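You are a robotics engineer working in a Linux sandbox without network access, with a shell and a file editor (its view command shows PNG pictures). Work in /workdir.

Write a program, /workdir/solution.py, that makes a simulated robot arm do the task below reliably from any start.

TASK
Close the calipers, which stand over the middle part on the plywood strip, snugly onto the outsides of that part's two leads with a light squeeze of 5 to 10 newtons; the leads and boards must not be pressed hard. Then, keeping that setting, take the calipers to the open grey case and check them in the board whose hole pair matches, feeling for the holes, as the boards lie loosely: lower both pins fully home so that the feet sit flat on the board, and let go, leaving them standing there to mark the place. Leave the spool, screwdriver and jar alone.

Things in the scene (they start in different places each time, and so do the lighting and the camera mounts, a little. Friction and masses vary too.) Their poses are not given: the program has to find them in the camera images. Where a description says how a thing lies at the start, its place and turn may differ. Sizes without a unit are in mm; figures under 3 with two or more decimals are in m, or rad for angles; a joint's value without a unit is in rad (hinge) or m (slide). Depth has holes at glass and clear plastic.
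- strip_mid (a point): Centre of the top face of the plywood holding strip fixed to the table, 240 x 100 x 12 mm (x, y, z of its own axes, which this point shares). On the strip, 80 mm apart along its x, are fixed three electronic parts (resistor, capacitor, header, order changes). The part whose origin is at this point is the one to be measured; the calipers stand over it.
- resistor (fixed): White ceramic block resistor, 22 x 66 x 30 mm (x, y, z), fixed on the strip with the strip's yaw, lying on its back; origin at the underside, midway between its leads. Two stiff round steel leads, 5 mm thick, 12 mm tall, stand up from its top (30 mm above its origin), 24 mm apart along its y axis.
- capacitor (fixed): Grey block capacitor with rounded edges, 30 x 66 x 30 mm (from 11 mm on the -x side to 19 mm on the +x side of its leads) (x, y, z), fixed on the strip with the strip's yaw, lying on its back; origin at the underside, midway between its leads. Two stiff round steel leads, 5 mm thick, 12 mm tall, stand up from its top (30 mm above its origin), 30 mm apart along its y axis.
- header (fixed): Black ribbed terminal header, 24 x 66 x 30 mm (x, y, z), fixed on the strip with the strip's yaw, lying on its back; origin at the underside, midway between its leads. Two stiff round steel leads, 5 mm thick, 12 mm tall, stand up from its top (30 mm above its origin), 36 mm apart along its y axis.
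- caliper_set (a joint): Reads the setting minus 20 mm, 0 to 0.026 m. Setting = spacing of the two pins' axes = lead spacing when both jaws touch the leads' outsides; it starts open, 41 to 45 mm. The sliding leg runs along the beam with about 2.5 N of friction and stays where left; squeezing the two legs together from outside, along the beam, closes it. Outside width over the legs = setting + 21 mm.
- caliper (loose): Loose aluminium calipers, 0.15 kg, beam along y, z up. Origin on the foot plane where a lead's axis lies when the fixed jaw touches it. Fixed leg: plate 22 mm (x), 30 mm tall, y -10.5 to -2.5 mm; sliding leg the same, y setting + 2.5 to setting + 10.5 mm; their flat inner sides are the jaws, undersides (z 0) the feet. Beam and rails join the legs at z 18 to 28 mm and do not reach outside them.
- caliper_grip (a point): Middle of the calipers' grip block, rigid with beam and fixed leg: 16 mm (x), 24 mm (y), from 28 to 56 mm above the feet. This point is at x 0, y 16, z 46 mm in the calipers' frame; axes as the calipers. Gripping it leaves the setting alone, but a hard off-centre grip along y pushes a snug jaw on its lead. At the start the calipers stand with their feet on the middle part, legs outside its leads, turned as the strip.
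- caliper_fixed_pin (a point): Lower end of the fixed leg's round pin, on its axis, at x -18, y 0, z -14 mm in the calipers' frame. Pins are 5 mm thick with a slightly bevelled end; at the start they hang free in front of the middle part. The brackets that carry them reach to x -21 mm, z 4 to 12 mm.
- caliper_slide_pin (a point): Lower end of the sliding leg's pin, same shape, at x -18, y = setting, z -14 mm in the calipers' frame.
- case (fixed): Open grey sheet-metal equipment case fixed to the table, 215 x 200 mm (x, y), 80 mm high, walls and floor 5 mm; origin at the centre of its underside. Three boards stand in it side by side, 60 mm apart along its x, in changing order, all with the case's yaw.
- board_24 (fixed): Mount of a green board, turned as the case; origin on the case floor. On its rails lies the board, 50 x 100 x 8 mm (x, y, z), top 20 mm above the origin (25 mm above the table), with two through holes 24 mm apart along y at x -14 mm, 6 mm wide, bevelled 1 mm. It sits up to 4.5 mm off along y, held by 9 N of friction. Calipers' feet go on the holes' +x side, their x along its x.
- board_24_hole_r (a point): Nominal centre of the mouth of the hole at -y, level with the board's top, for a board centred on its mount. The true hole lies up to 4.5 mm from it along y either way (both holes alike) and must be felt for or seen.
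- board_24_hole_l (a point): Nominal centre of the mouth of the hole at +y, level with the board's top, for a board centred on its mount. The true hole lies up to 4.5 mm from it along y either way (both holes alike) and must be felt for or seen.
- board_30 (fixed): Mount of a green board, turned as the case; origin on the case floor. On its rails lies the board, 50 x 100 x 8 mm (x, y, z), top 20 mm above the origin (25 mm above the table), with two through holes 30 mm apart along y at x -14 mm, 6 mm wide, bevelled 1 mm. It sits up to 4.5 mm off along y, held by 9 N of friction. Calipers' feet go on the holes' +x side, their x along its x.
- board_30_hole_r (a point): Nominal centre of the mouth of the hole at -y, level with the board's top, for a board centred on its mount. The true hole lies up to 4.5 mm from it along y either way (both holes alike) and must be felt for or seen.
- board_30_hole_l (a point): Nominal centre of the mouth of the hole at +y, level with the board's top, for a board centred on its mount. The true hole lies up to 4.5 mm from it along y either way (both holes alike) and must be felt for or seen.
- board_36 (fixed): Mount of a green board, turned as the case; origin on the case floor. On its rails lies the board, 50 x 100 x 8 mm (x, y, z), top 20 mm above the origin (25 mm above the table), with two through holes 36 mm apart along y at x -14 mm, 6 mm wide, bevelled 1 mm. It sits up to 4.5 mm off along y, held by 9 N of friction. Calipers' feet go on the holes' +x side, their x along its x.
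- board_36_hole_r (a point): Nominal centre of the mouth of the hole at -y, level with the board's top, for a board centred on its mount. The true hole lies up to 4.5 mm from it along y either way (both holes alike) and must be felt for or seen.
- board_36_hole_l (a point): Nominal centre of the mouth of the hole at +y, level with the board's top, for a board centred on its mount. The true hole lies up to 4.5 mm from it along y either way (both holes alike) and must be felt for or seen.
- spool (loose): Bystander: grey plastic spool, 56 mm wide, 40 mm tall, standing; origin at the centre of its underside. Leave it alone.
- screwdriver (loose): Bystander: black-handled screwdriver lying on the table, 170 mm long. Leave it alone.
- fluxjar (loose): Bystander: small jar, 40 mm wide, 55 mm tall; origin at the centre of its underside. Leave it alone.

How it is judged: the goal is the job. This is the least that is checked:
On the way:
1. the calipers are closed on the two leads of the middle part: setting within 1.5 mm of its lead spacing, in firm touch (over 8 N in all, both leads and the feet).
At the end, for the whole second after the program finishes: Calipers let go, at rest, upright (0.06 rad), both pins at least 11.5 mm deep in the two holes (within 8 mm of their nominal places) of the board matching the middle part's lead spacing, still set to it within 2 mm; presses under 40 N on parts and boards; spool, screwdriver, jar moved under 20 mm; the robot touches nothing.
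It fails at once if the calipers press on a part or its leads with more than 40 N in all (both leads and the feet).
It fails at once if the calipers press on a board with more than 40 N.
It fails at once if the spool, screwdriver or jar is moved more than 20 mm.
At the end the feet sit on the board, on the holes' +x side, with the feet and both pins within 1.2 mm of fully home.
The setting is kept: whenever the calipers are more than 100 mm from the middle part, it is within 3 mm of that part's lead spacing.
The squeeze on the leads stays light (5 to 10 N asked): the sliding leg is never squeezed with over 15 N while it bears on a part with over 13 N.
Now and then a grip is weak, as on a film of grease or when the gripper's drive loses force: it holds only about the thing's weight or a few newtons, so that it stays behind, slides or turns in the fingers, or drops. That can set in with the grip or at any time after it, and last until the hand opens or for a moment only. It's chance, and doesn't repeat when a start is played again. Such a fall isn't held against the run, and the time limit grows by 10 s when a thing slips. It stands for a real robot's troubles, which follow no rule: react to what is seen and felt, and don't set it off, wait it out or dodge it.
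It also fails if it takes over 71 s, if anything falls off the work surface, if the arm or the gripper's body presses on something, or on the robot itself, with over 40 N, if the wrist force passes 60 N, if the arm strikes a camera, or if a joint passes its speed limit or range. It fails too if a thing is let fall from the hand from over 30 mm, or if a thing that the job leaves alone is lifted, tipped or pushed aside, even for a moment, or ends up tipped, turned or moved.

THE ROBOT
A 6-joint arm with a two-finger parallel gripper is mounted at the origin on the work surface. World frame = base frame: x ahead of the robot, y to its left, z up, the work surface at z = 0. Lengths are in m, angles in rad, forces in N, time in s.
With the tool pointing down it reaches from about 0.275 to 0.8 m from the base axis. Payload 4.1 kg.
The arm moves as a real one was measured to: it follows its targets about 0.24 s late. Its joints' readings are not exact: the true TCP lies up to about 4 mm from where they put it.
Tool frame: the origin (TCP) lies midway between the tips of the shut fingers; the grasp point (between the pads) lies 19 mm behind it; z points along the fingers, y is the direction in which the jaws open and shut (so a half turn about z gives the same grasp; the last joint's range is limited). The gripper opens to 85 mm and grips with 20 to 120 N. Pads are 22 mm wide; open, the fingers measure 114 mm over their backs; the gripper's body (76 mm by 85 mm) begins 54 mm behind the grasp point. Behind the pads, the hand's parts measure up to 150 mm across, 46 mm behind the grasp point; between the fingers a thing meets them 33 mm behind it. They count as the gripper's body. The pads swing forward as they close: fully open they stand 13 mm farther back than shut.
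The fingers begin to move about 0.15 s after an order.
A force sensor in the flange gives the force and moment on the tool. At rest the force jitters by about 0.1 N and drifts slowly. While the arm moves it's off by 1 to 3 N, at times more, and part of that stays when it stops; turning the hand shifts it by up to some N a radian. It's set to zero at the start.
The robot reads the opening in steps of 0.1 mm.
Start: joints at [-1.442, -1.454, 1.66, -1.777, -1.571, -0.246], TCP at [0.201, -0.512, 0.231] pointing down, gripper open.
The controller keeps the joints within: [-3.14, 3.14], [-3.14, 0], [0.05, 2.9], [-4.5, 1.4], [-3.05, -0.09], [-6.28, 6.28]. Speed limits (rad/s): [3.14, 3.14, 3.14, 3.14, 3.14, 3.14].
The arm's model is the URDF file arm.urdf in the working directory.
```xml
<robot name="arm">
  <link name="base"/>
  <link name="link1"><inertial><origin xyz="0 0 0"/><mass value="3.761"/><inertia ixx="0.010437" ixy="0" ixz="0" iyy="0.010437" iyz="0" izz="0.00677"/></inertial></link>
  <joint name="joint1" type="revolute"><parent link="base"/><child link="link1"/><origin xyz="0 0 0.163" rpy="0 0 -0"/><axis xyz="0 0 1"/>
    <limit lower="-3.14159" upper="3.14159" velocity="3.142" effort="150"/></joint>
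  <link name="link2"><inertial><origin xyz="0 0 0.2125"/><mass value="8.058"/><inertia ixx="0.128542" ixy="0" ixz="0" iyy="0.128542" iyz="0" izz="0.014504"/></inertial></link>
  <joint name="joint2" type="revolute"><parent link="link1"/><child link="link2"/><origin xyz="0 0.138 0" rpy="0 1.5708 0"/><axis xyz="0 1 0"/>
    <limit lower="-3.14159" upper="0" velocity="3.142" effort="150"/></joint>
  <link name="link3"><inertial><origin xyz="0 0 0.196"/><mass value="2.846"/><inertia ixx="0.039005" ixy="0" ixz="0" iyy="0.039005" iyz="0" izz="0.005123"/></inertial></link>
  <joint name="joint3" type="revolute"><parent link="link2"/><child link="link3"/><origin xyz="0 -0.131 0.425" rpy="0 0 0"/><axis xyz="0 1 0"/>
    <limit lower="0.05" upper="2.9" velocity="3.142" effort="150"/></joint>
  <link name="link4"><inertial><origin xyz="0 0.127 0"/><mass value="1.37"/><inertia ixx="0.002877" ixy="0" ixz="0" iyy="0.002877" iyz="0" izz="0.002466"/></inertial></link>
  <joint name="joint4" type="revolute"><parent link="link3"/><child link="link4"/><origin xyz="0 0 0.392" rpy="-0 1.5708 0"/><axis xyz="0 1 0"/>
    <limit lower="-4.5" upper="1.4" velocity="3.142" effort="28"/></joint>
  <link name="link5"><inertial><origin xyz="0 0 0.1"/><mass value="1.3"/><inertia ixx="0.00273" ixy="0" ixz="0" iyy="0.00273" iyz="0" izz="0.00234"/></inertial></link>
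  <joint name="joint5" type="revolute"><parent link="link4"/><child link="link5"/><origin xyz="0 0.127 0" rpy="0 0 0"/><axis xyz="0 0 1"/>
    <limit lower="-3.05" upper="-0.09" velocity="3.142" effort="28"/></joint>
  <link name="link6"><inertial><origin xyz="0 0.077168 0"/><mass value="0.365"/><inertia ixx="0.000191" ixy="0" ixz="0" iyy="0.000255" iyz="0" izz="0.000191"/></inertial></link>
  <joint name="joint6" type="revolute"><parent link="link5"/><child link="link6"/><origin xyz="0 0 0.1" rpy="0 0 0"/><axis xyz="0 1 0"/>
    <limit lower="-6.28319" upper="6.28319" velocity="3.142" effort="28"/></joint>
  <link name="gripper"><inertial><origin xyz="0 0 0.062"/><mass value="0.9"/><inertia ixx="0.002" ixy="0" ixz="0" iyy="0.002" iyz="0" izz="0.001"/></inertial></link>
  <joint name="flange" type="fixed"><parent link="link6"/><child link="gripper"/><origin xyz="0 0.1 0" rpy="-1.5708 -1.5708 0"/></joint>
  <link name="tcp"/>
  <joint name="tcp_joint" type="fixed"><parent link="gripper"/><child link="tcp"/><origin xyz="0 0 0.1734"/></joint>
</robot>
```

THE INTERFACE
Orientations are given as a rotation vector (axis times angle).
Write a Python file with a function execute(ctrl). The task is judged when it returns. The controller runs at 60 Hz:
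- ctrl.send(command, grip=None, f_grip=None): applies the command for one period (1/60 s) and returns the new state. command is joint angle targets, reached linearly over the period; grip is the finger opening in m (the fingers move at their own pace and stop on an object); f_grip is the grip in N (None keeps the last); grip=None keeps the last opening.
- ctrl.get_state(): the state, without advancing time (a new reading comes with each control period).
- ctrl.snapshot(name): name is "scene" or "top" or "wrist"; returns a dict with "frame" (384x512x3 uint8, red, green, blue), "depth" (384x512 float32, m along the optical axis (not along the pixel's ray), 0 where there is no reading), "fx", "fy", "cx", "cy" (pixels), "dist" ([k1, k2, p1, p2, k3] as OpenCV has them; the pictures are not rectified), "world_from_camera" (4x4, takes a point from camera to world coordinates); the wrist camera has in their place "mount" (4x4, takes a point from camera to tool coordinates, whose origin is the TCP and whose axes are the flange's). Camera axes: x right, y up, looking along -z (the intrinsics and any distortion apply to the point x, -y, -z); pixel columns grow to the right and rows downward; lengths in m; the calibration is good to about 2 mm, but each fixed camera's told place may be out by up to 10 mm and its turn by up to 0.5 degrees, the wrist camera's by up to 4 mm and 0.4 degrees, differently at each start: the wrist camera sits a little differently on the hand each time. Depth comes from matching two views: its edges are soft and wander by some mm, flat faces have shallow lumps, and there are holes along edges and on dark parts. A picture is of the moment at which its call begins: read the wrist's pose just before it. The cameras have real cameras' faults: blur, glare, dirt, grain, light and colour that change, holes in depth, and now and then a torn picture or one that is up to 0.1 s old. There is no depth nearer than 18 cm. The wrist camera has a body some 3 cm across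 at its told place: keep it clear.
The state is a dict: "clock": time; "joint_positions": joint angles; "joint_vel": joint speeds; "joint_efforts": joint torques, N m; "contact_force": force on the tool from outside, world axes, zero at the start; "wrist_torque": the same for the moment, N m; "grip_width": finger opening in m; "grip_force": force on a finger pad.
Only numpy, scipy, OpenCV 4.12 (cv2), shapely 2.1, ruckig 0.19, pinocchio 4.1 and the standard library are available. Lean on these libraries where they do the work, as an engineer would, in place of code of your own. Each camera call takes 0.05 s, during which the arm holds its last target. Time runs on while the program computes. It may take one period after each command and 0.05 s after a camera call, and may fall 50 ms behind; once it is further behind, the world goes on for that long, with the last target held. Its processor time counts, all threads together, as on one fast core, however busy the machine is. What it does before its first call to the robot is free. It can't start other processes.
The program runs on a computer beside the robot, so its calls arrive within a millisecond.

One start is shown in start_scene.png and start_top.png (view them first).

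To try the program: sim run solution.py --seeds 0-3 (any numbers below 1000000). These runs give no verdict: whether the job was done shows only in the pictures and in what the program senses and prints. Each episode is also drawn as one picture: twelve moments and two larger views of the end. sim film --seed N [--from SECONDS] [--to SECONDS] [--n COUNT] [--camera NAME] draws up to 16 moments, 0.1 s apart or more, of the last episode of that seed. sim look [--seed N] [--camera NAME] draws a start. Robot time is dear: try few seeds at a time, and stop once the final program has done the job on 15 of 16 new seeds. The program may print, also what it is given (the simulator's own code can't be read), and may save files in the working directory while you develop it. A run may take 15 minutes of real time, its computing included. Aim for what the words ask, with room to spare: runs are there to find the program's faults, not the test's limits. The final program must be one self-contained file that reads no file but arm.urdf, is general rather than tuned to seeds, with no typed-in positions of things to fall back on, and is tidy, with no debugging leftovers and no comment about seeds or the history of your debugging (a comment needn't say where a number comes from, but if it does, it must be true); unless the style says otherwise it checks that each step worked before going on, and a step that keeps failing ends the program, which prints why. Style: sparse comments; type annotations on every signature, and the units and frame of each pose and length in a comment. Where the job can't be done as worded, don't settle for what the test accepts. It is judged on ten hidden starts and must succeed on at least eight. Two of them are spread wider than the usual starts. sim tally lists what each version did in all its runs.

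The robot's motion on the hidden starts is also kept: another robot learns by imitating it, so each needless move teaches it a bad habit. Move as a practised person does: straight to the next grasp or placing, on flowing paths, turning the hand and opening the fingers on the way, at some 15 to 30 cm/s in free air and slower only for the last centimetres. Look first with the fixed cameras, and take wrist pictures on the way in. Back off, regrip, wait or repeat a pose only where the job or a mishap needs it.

View /workdir/start_scene.png

View /workdir/start_top.png

```bash
cd /workdir; ls -la; sim --help; sim run --help; sim look --help; sim film --help; nproc; python3 -V
```

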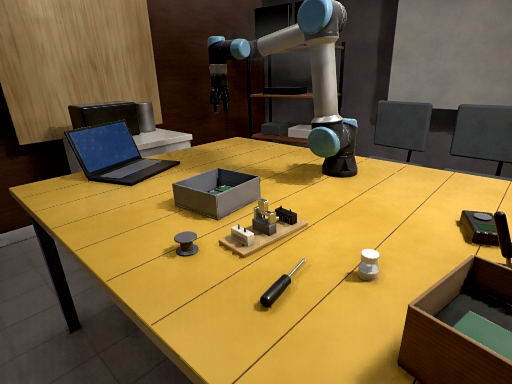

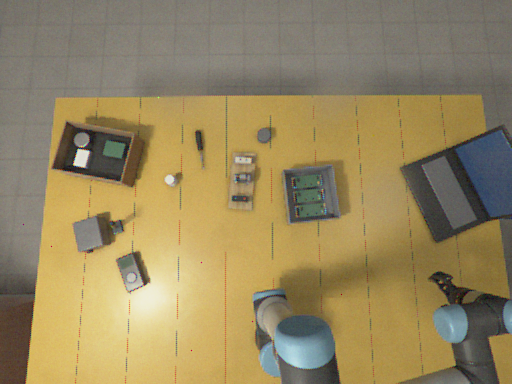

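```text
total 580
drwxr-xr-x  3 agent agent   4096 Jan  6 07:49 .
drwxr-xr-x 23 root  root    4096 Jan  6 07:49 ..
-rw-r--r--  1 agent agent   2853 Jan  1  1970 arm.urdf
drwxr-xr-x  2 agent agent   4096 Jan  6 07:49 pics
-rw-r--r--  1 agent agent 271420 Jan  1  1970 start_scene.png
-rw-r--r--  1 agent agent 300019 Jan  1  1970 start_top.png
usage: sim [-h] {run,look,film,tally} ...

positional arguments:
  {run,look,film,tally}

options:
  -h, --help            show this help message and exit
usage: sim run [-h] [--seeds SEEDS] [--film] program

positional arguments:
  program

options:
  -h, --help     show this help message and exit
  --seeds SEEDS
  --film
usage: sim look [-h] [--seed SEED] [--camera CAMERA]

options:
  -h, --help       show this help message and exit
  --seed SEED
  --camera CAMERA
usage: sim film [-h] [--seed SEED] [--from START] [--to STOP] [--n N]
                [--camera CAMERA]

options:
  -h, --help       show this help message and exit
  --seed SEED
  --from START
  --to STOP
  --n N
  --camera CAMERA
4
Python 3.13.15
```

```bash
cd /workdir; mkdir -p d; cat > dump.py <<'E'
import pickle, numpy as np, time, os
def execute(ctrl):
    o={n:ctrl.snapshot(n) for n in ("top","scene","wrist")}
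    o['state']=ctrl.get_state()
    k=len([f for f in os.listdir('d') if f.startswith('s')])
    pickle.dump(o,open(f'd/s{k}.pkl','wb'))
    if k==0:
      for n in ("top","scene","wrist"):
        print(n,{a:b for a,b in o[n].items() if a not in('frame','depth')})
      print(o['state'])
E
sim run dump.py --seeds 0; ls d pics; sim look --seed 1; sim look --seed 2 --camera top; sim tally
```

```text
seed 0: ran (1.45 s)
  peaks (forces smoothed over 0.04 s; joint_speed as a share of its limit): {'wrist_N': 0.01, 'joint_speed': 0.0}
  printed:
    top {'fx': 292.944, 'fy': 292.98400000000004, 'cx': 257.092, 'cy': 187.996, 'dist': array([-0.03299,  0.0374 ,  0.00034, -0.00014, -0.01302]), 'world_from_camera': array([[-0.01015529,  0.98729726, -0.15855914,  0.3981106 ],
           [-0.99994733, -0.00979119,  0.00307732,  0.03872715],
           [ 0.00148574,  0.15858204,  0.98734469,  1.20827158],
           [ 0.        ,  0.        ,  0.        ,  1.        ]])}
    scene {'fx': 313.576, 'fy': 313.208, 'cx': 259.348, 'cy': 194.332, 'dist': array([-5.293e-02,  5.821e-02,  7.000e-05,  2.400e-04, -1.911e-02]), 'world_from_camera': array([[-0.70877362, -0.26938279,  0.65197613,  1.14450555],
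           [ 0.70533848, -0.28598726,  0.64862078,  0.62891098],
           [ 0.01172959,  0.91958915,  0.39270627,  0.42339562],
           [ 0.        ,  0.        ,  0.        ,  1.        ]])}
    wrist {'fx': 312.72800000000007, 'fy': 312.368, 'cx': 257.1, 'cy': 194.53199999999998, 'dist': array([-0.05466,  0.06127, -0.00058,  0.00097, -0.02018]), 'mount': array([[ 7.84316104e-04,  9.64032956e-01,  2.65781575e-01,
             6.56225383e-02],
           [ 9.99999653e-01, -6.81811421e-04, -4.77938144e-04,
             6.38521098e-03],
           [-2.79535209e-04,  2.65781857e-01, -9.64033156e-01,
            -1.43992822e-01],
           [ 0.00000000e+00,  0.00000000e+00,  0.00000000e+00,
             1.00000000e+00]])}
    {'clock': 0.15, 'joint_positions': array([-1.4421  , -1.4535  ,  1.659996, -1.777296, -1.5708  , -0.246096]), 'joint_vel': array([-0.00041007,  0.00079039, -0.00100693, -0.00105517,  0.00021513,
           -0.00074588]), 'joint_efforts': array([  0.03339637, -28.13151566, -22.60563878,  -2.53252909,
            -0.03488882,   0.03001271]), 'contact_force': array([-0.0235283 ,  0.09241988, -0.09646601]), 'wrist_torque': array([-0.0104854 ,  0.0043511 ,  0.01817301]), 'grip_force': 0.0, 'grip_width': 0.085344}
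1 run
d:
s0.pkl

pics:
picture: /workdir/pics/look_1.png
picture: /workdir/pics/look_2.png
version 1, dump.py: 1 runs, on seeds 0; peak wrist force 0 N, highest fall 0 mm, largest shift of a thing to be left alone 0 mm
The program as it stands hasn't run.
```

```bash
cd /workdir; for s in 3 4 5 6 7 8; do sim look --seed $s --camera top; done; cat > v.py <<'E'
import pickle,cv2,numpy as np
o=pickle.load(open('d/s0.pkl','rb'))
t=o['top'];d=t['depth']
f=t['frame'][90:260,170:400,::-1]
dd=d[90:260,170:400]
v,u=np.mgrid[:384,:512]
K=np.array([[t['fx'],0,t['cx']],[0,t['fy'],t['cy']],[0,0,1]])
n=cv2.undistortPoints(np.stack([u,v],-1).reshape(-1,1,2).astype(float),K,t['dist']).reshape(384,512,2)
P=np.stack([n[...,0]*d,-n[...,1]*d,-d],-1)@t['world_from_camera'][:3,:3].T+t['world_from_camera'][:3,3]
z=P[90:260,170:400,2]
c=cv2.applyColorMap(np.clip((z+.02)/.12*255,0,255).astype(np.uint8),cv2.COLORMAP_TURBO);c[dd==0]=0
cv2.imwrite('pics/a.png',cv2.resize(np.vstack([f,c]),None,fx=4,fy=4,interpolation=cv2.INTER_NEAREST))
E
python3 v.py; python3 -c "
import cv2,numpy as np
I=[cv2.imread(f'/workdir/pics/look_{i}.png') for i in range(3,9)];print(I[0].shape)
cv2.imwrite('/workdir/pics/b.png',np.vstack([np.hstack(I[:3]),np.hstack(I[3:])]))"
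```

View /workdir/pics/a.png

View /workdir/pics/b.png

View /workdir/pics/look_1.png

```text
picture: /workdir/pics/look_3.png
picture: /workdir/pics/look_4.png
picture: /workdir/pics/look_5.png
picture: /workdir/pics/look_6.png
picture: /workdir/pics/look_7.png
picture: /workdir/pics/look_8.png
(384, 512, 3)
```

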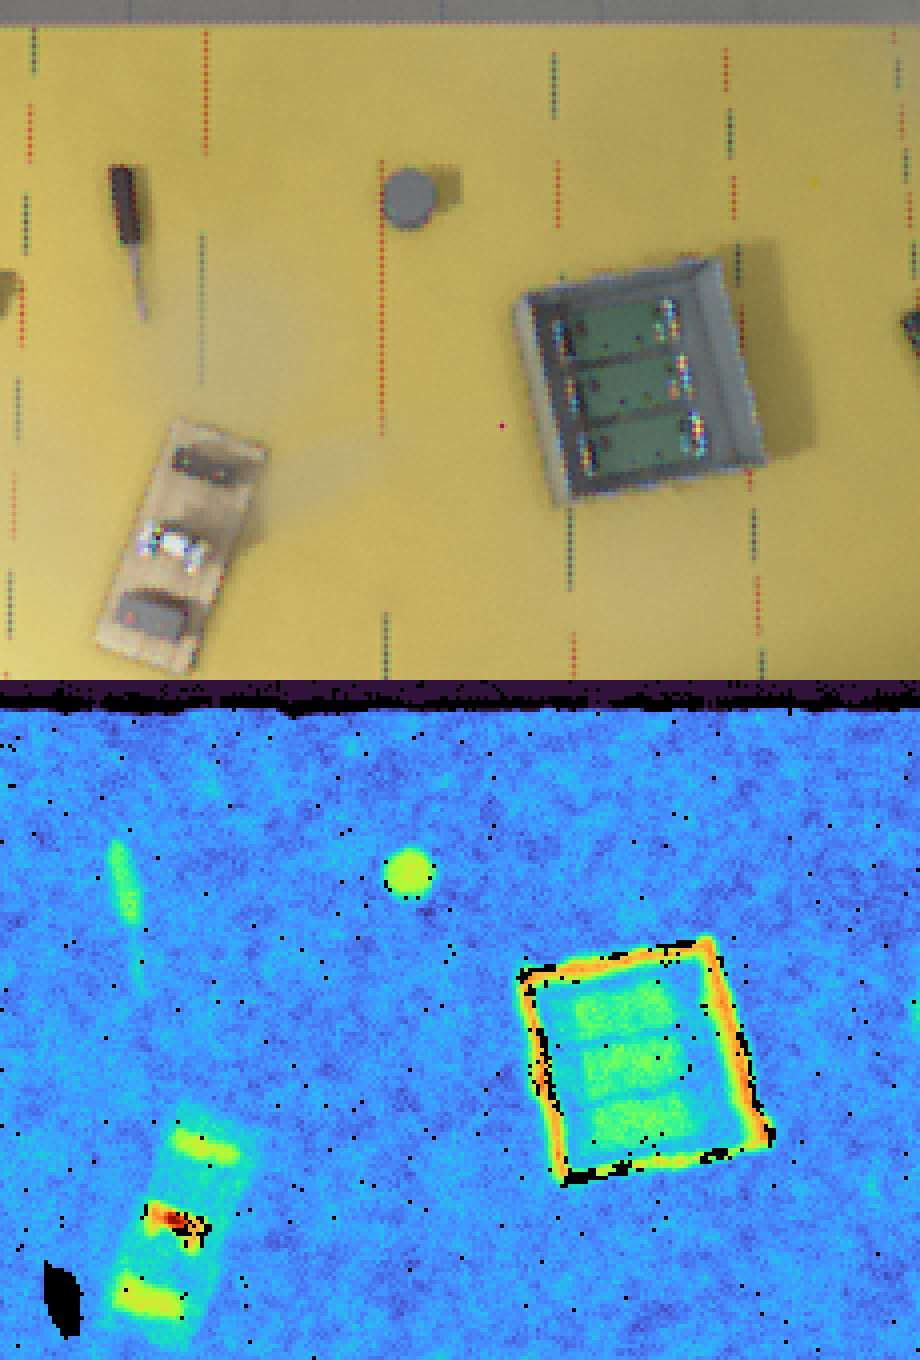

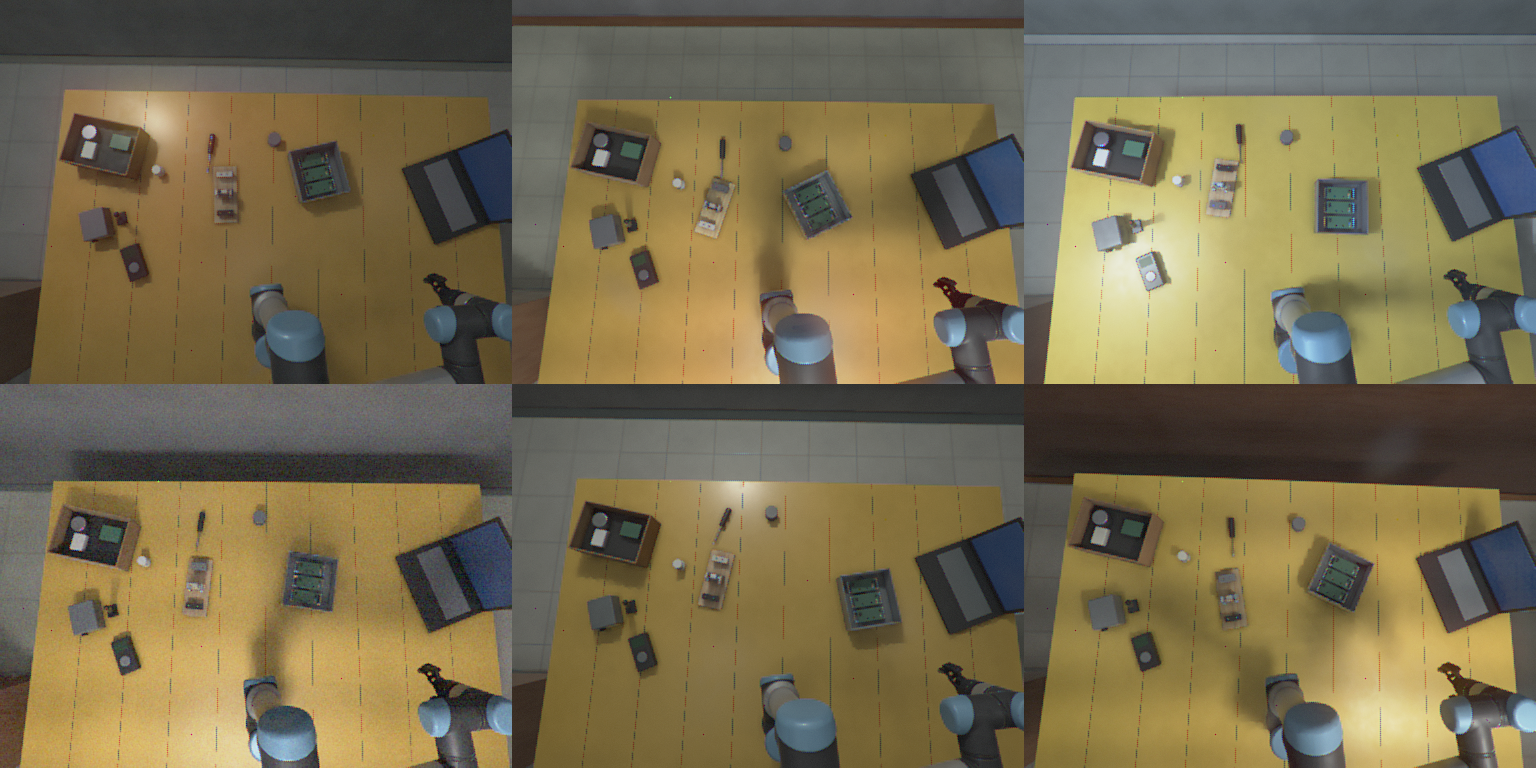

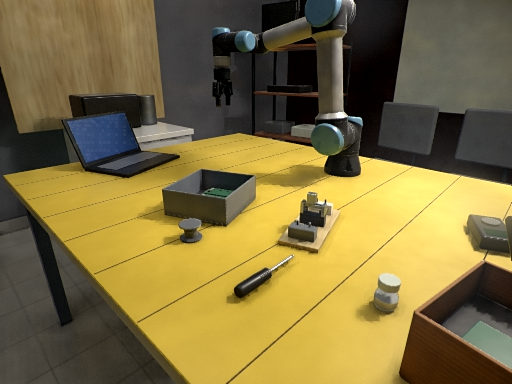

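```bash
cd /workdir; cat > base.py <<'E'
import numpy as np, cv2, pinocchio as pin
from scipy.spatial.transform import Rotation
DT=1/60
MODEL=pin.buildModelFromUrdf("arm.urdf"); DATA=MODEL.createData(); TCP=MODEL.getFrameId("tcp")
def fk(q):
    pin.framesForwardKinematics(MODEL,DATA,np.asarray(q,float)); return DATA.oMf[TCP].homogeneous.copy()
def ik(T,q):
    q=np.array(q,float)
    for _ in range(30):
        C=fk(q); e=np.r_[T[:3,3]-C[:3,3],pin.log3(T[:3,:3]@C[:3,:3].T)]
        if np.abs(e).max()<1e-7: break
        q+=np.linalg.solve(pin.computeFrameJacobian(MODEL,DATA,q,TCP,pin.LOCAL_WORLD_ALIGNED),e)
    return q
def pose(p,yaw):
    T=np.eye(4);c,s=np.cos(yaw),np.sin(yaw);T[:2,:2]=[[c,-s],[s,c]];T[:3,3]=p;return T
DOWN=np.diag([-1.,1,-1,1])
def cloud(t,W,step=1):
    d=t['depth'][::step,::step]
    v,u=np.mgrid[:384:step,:512:step]
    K=np.array([[t['fx'],0,t['cx']],[0,t['fy'],t['cy']],[0,0,1]])
    n=cv2.undistortPoints(np.stack([u,v],-1).reshape(-1,1,2).astype(np.float32),K,t['dist']).reshape(*d.shape,2)
    return np.stack([n[...,0]*d,-n[...,1]*d,-d],-1)@W[:3,:3].T+W[:3,3], d>0
G=0.005
def hmap(t):
    P,ok=cloud(t,t['world_from_camera']);P=P[ok]
    P=P[(P[:,0]>.1)&(P[:,0]<.95)&(abs(P[:,1])<.7)&(P[:,2]>-.05)]
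    F=P[::7];F=F[abs(F[:,2]-np.median(F[:,2]))<.015]
    for _ in range(2):
        A=np.c_[F[:,:2],np.ones(len(F))];c=np.linalg.lstsq(A,F[:,2],rcond=None)[0];F=F[abs(A@c-F[:,2])<.006]
    z=P[:,2]-P[:,:2]@c[:2]-c[2]
    i=((P[:,1]+.7)/G).astype(int)*170+((P[:,0]-.1)/G).astype(int)
    n=np.bincount(i,minlength=280*170).reshape(280,170).astype(np.float32)
    s=np.bincount(i,np.clip(z,0,.1),280*170).reshape(280,170).astype(np.float32)
    return (s/np.maximum(n,1)).astype(np.float32),(n>0).astype(np.float32)
CASE=[(0,0,.215,.2,.06),(0,0,.195,.18,.005)]+[(x,0,.05,.1,.025) for x in(-.06,0,.06)]
STRIP=[(0,0,.24,.1,.012)]+[(x,0,.025,.066,.04) for x in(-.08,0,.08)]+[(0,0,.022,.06,.075)]
def find(H,M,boxes,half):
    g=np.arange(-32,33)*G;X,Y=np.meshgrid(g,g);best=(9,)
    for yaw in np.radians(np.arange(-90,90,4)):
        x=np.cos(yaw)*X+np.sin(yaw)*Y;y=-np.sin(yaw)*X+np.cos(yaw)*Y
        T=np.zeros_like(x,np.float32)
        for a,b,w,l,h in boxes:T[(abs(x-a)<w/2)&(abs(y-b)<l/2)]=h
        W=((abs(x)<half[0])&(abs(y)<half[1])).astype(np.float32);T=cv2.GaussianBlur(T,(0,0),.8)
        cc=lambda a,b:cv2.matchTemplate(a,b,cv2.TM_CCORR)
        E=(cc(H*H*M,W)-2*cc(H*M,T*W)+cc(M,T*T*W)+1e-3)/(cc(M,T*T*W)+1e-3)
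        m,_,l,_=cv2.minMaxLoc(E)
        if m<best[0]:best=(m,.1+(l[0]+32.5)*G,-.7+(l[1]+32.5)*G,yaw)
    return best
E
python3 -c "
from base import *
import pickle,time
o=pickle.load(open('d/s0.pkl','rb'))
print(fk(o['state']['joint_positions']).round(3))
t=time.process_time();H,M=hmap(o['top']);print(find(H,M,CASE,(.12,.115)),find(H,M,STRIP,(.135,.065)),time.process_time()-t)
cv2.imwrite('pics/a.png',cv2.resize(o['wrist']['frame'][...,::-1],None,fx=2,fy=2))
"
```

View /workdir/pics/a.png

```text
[[ 0.366 -0.931 -0.     0.201]
 [-0.931 -0.366  0.    -0.512]
 [-0.     0.    -1.     0.231]
 [ 0.     0.     0.     1.   ]]
(0.30465665459632874, 0.5925, -0.25249999999999995, np.float64(0.17453292519943295)) (0.07326164096593857, 0.4375, 0.20750000000000002, np.float64(-0.3141592653589793)) 0.3832303320000001
```

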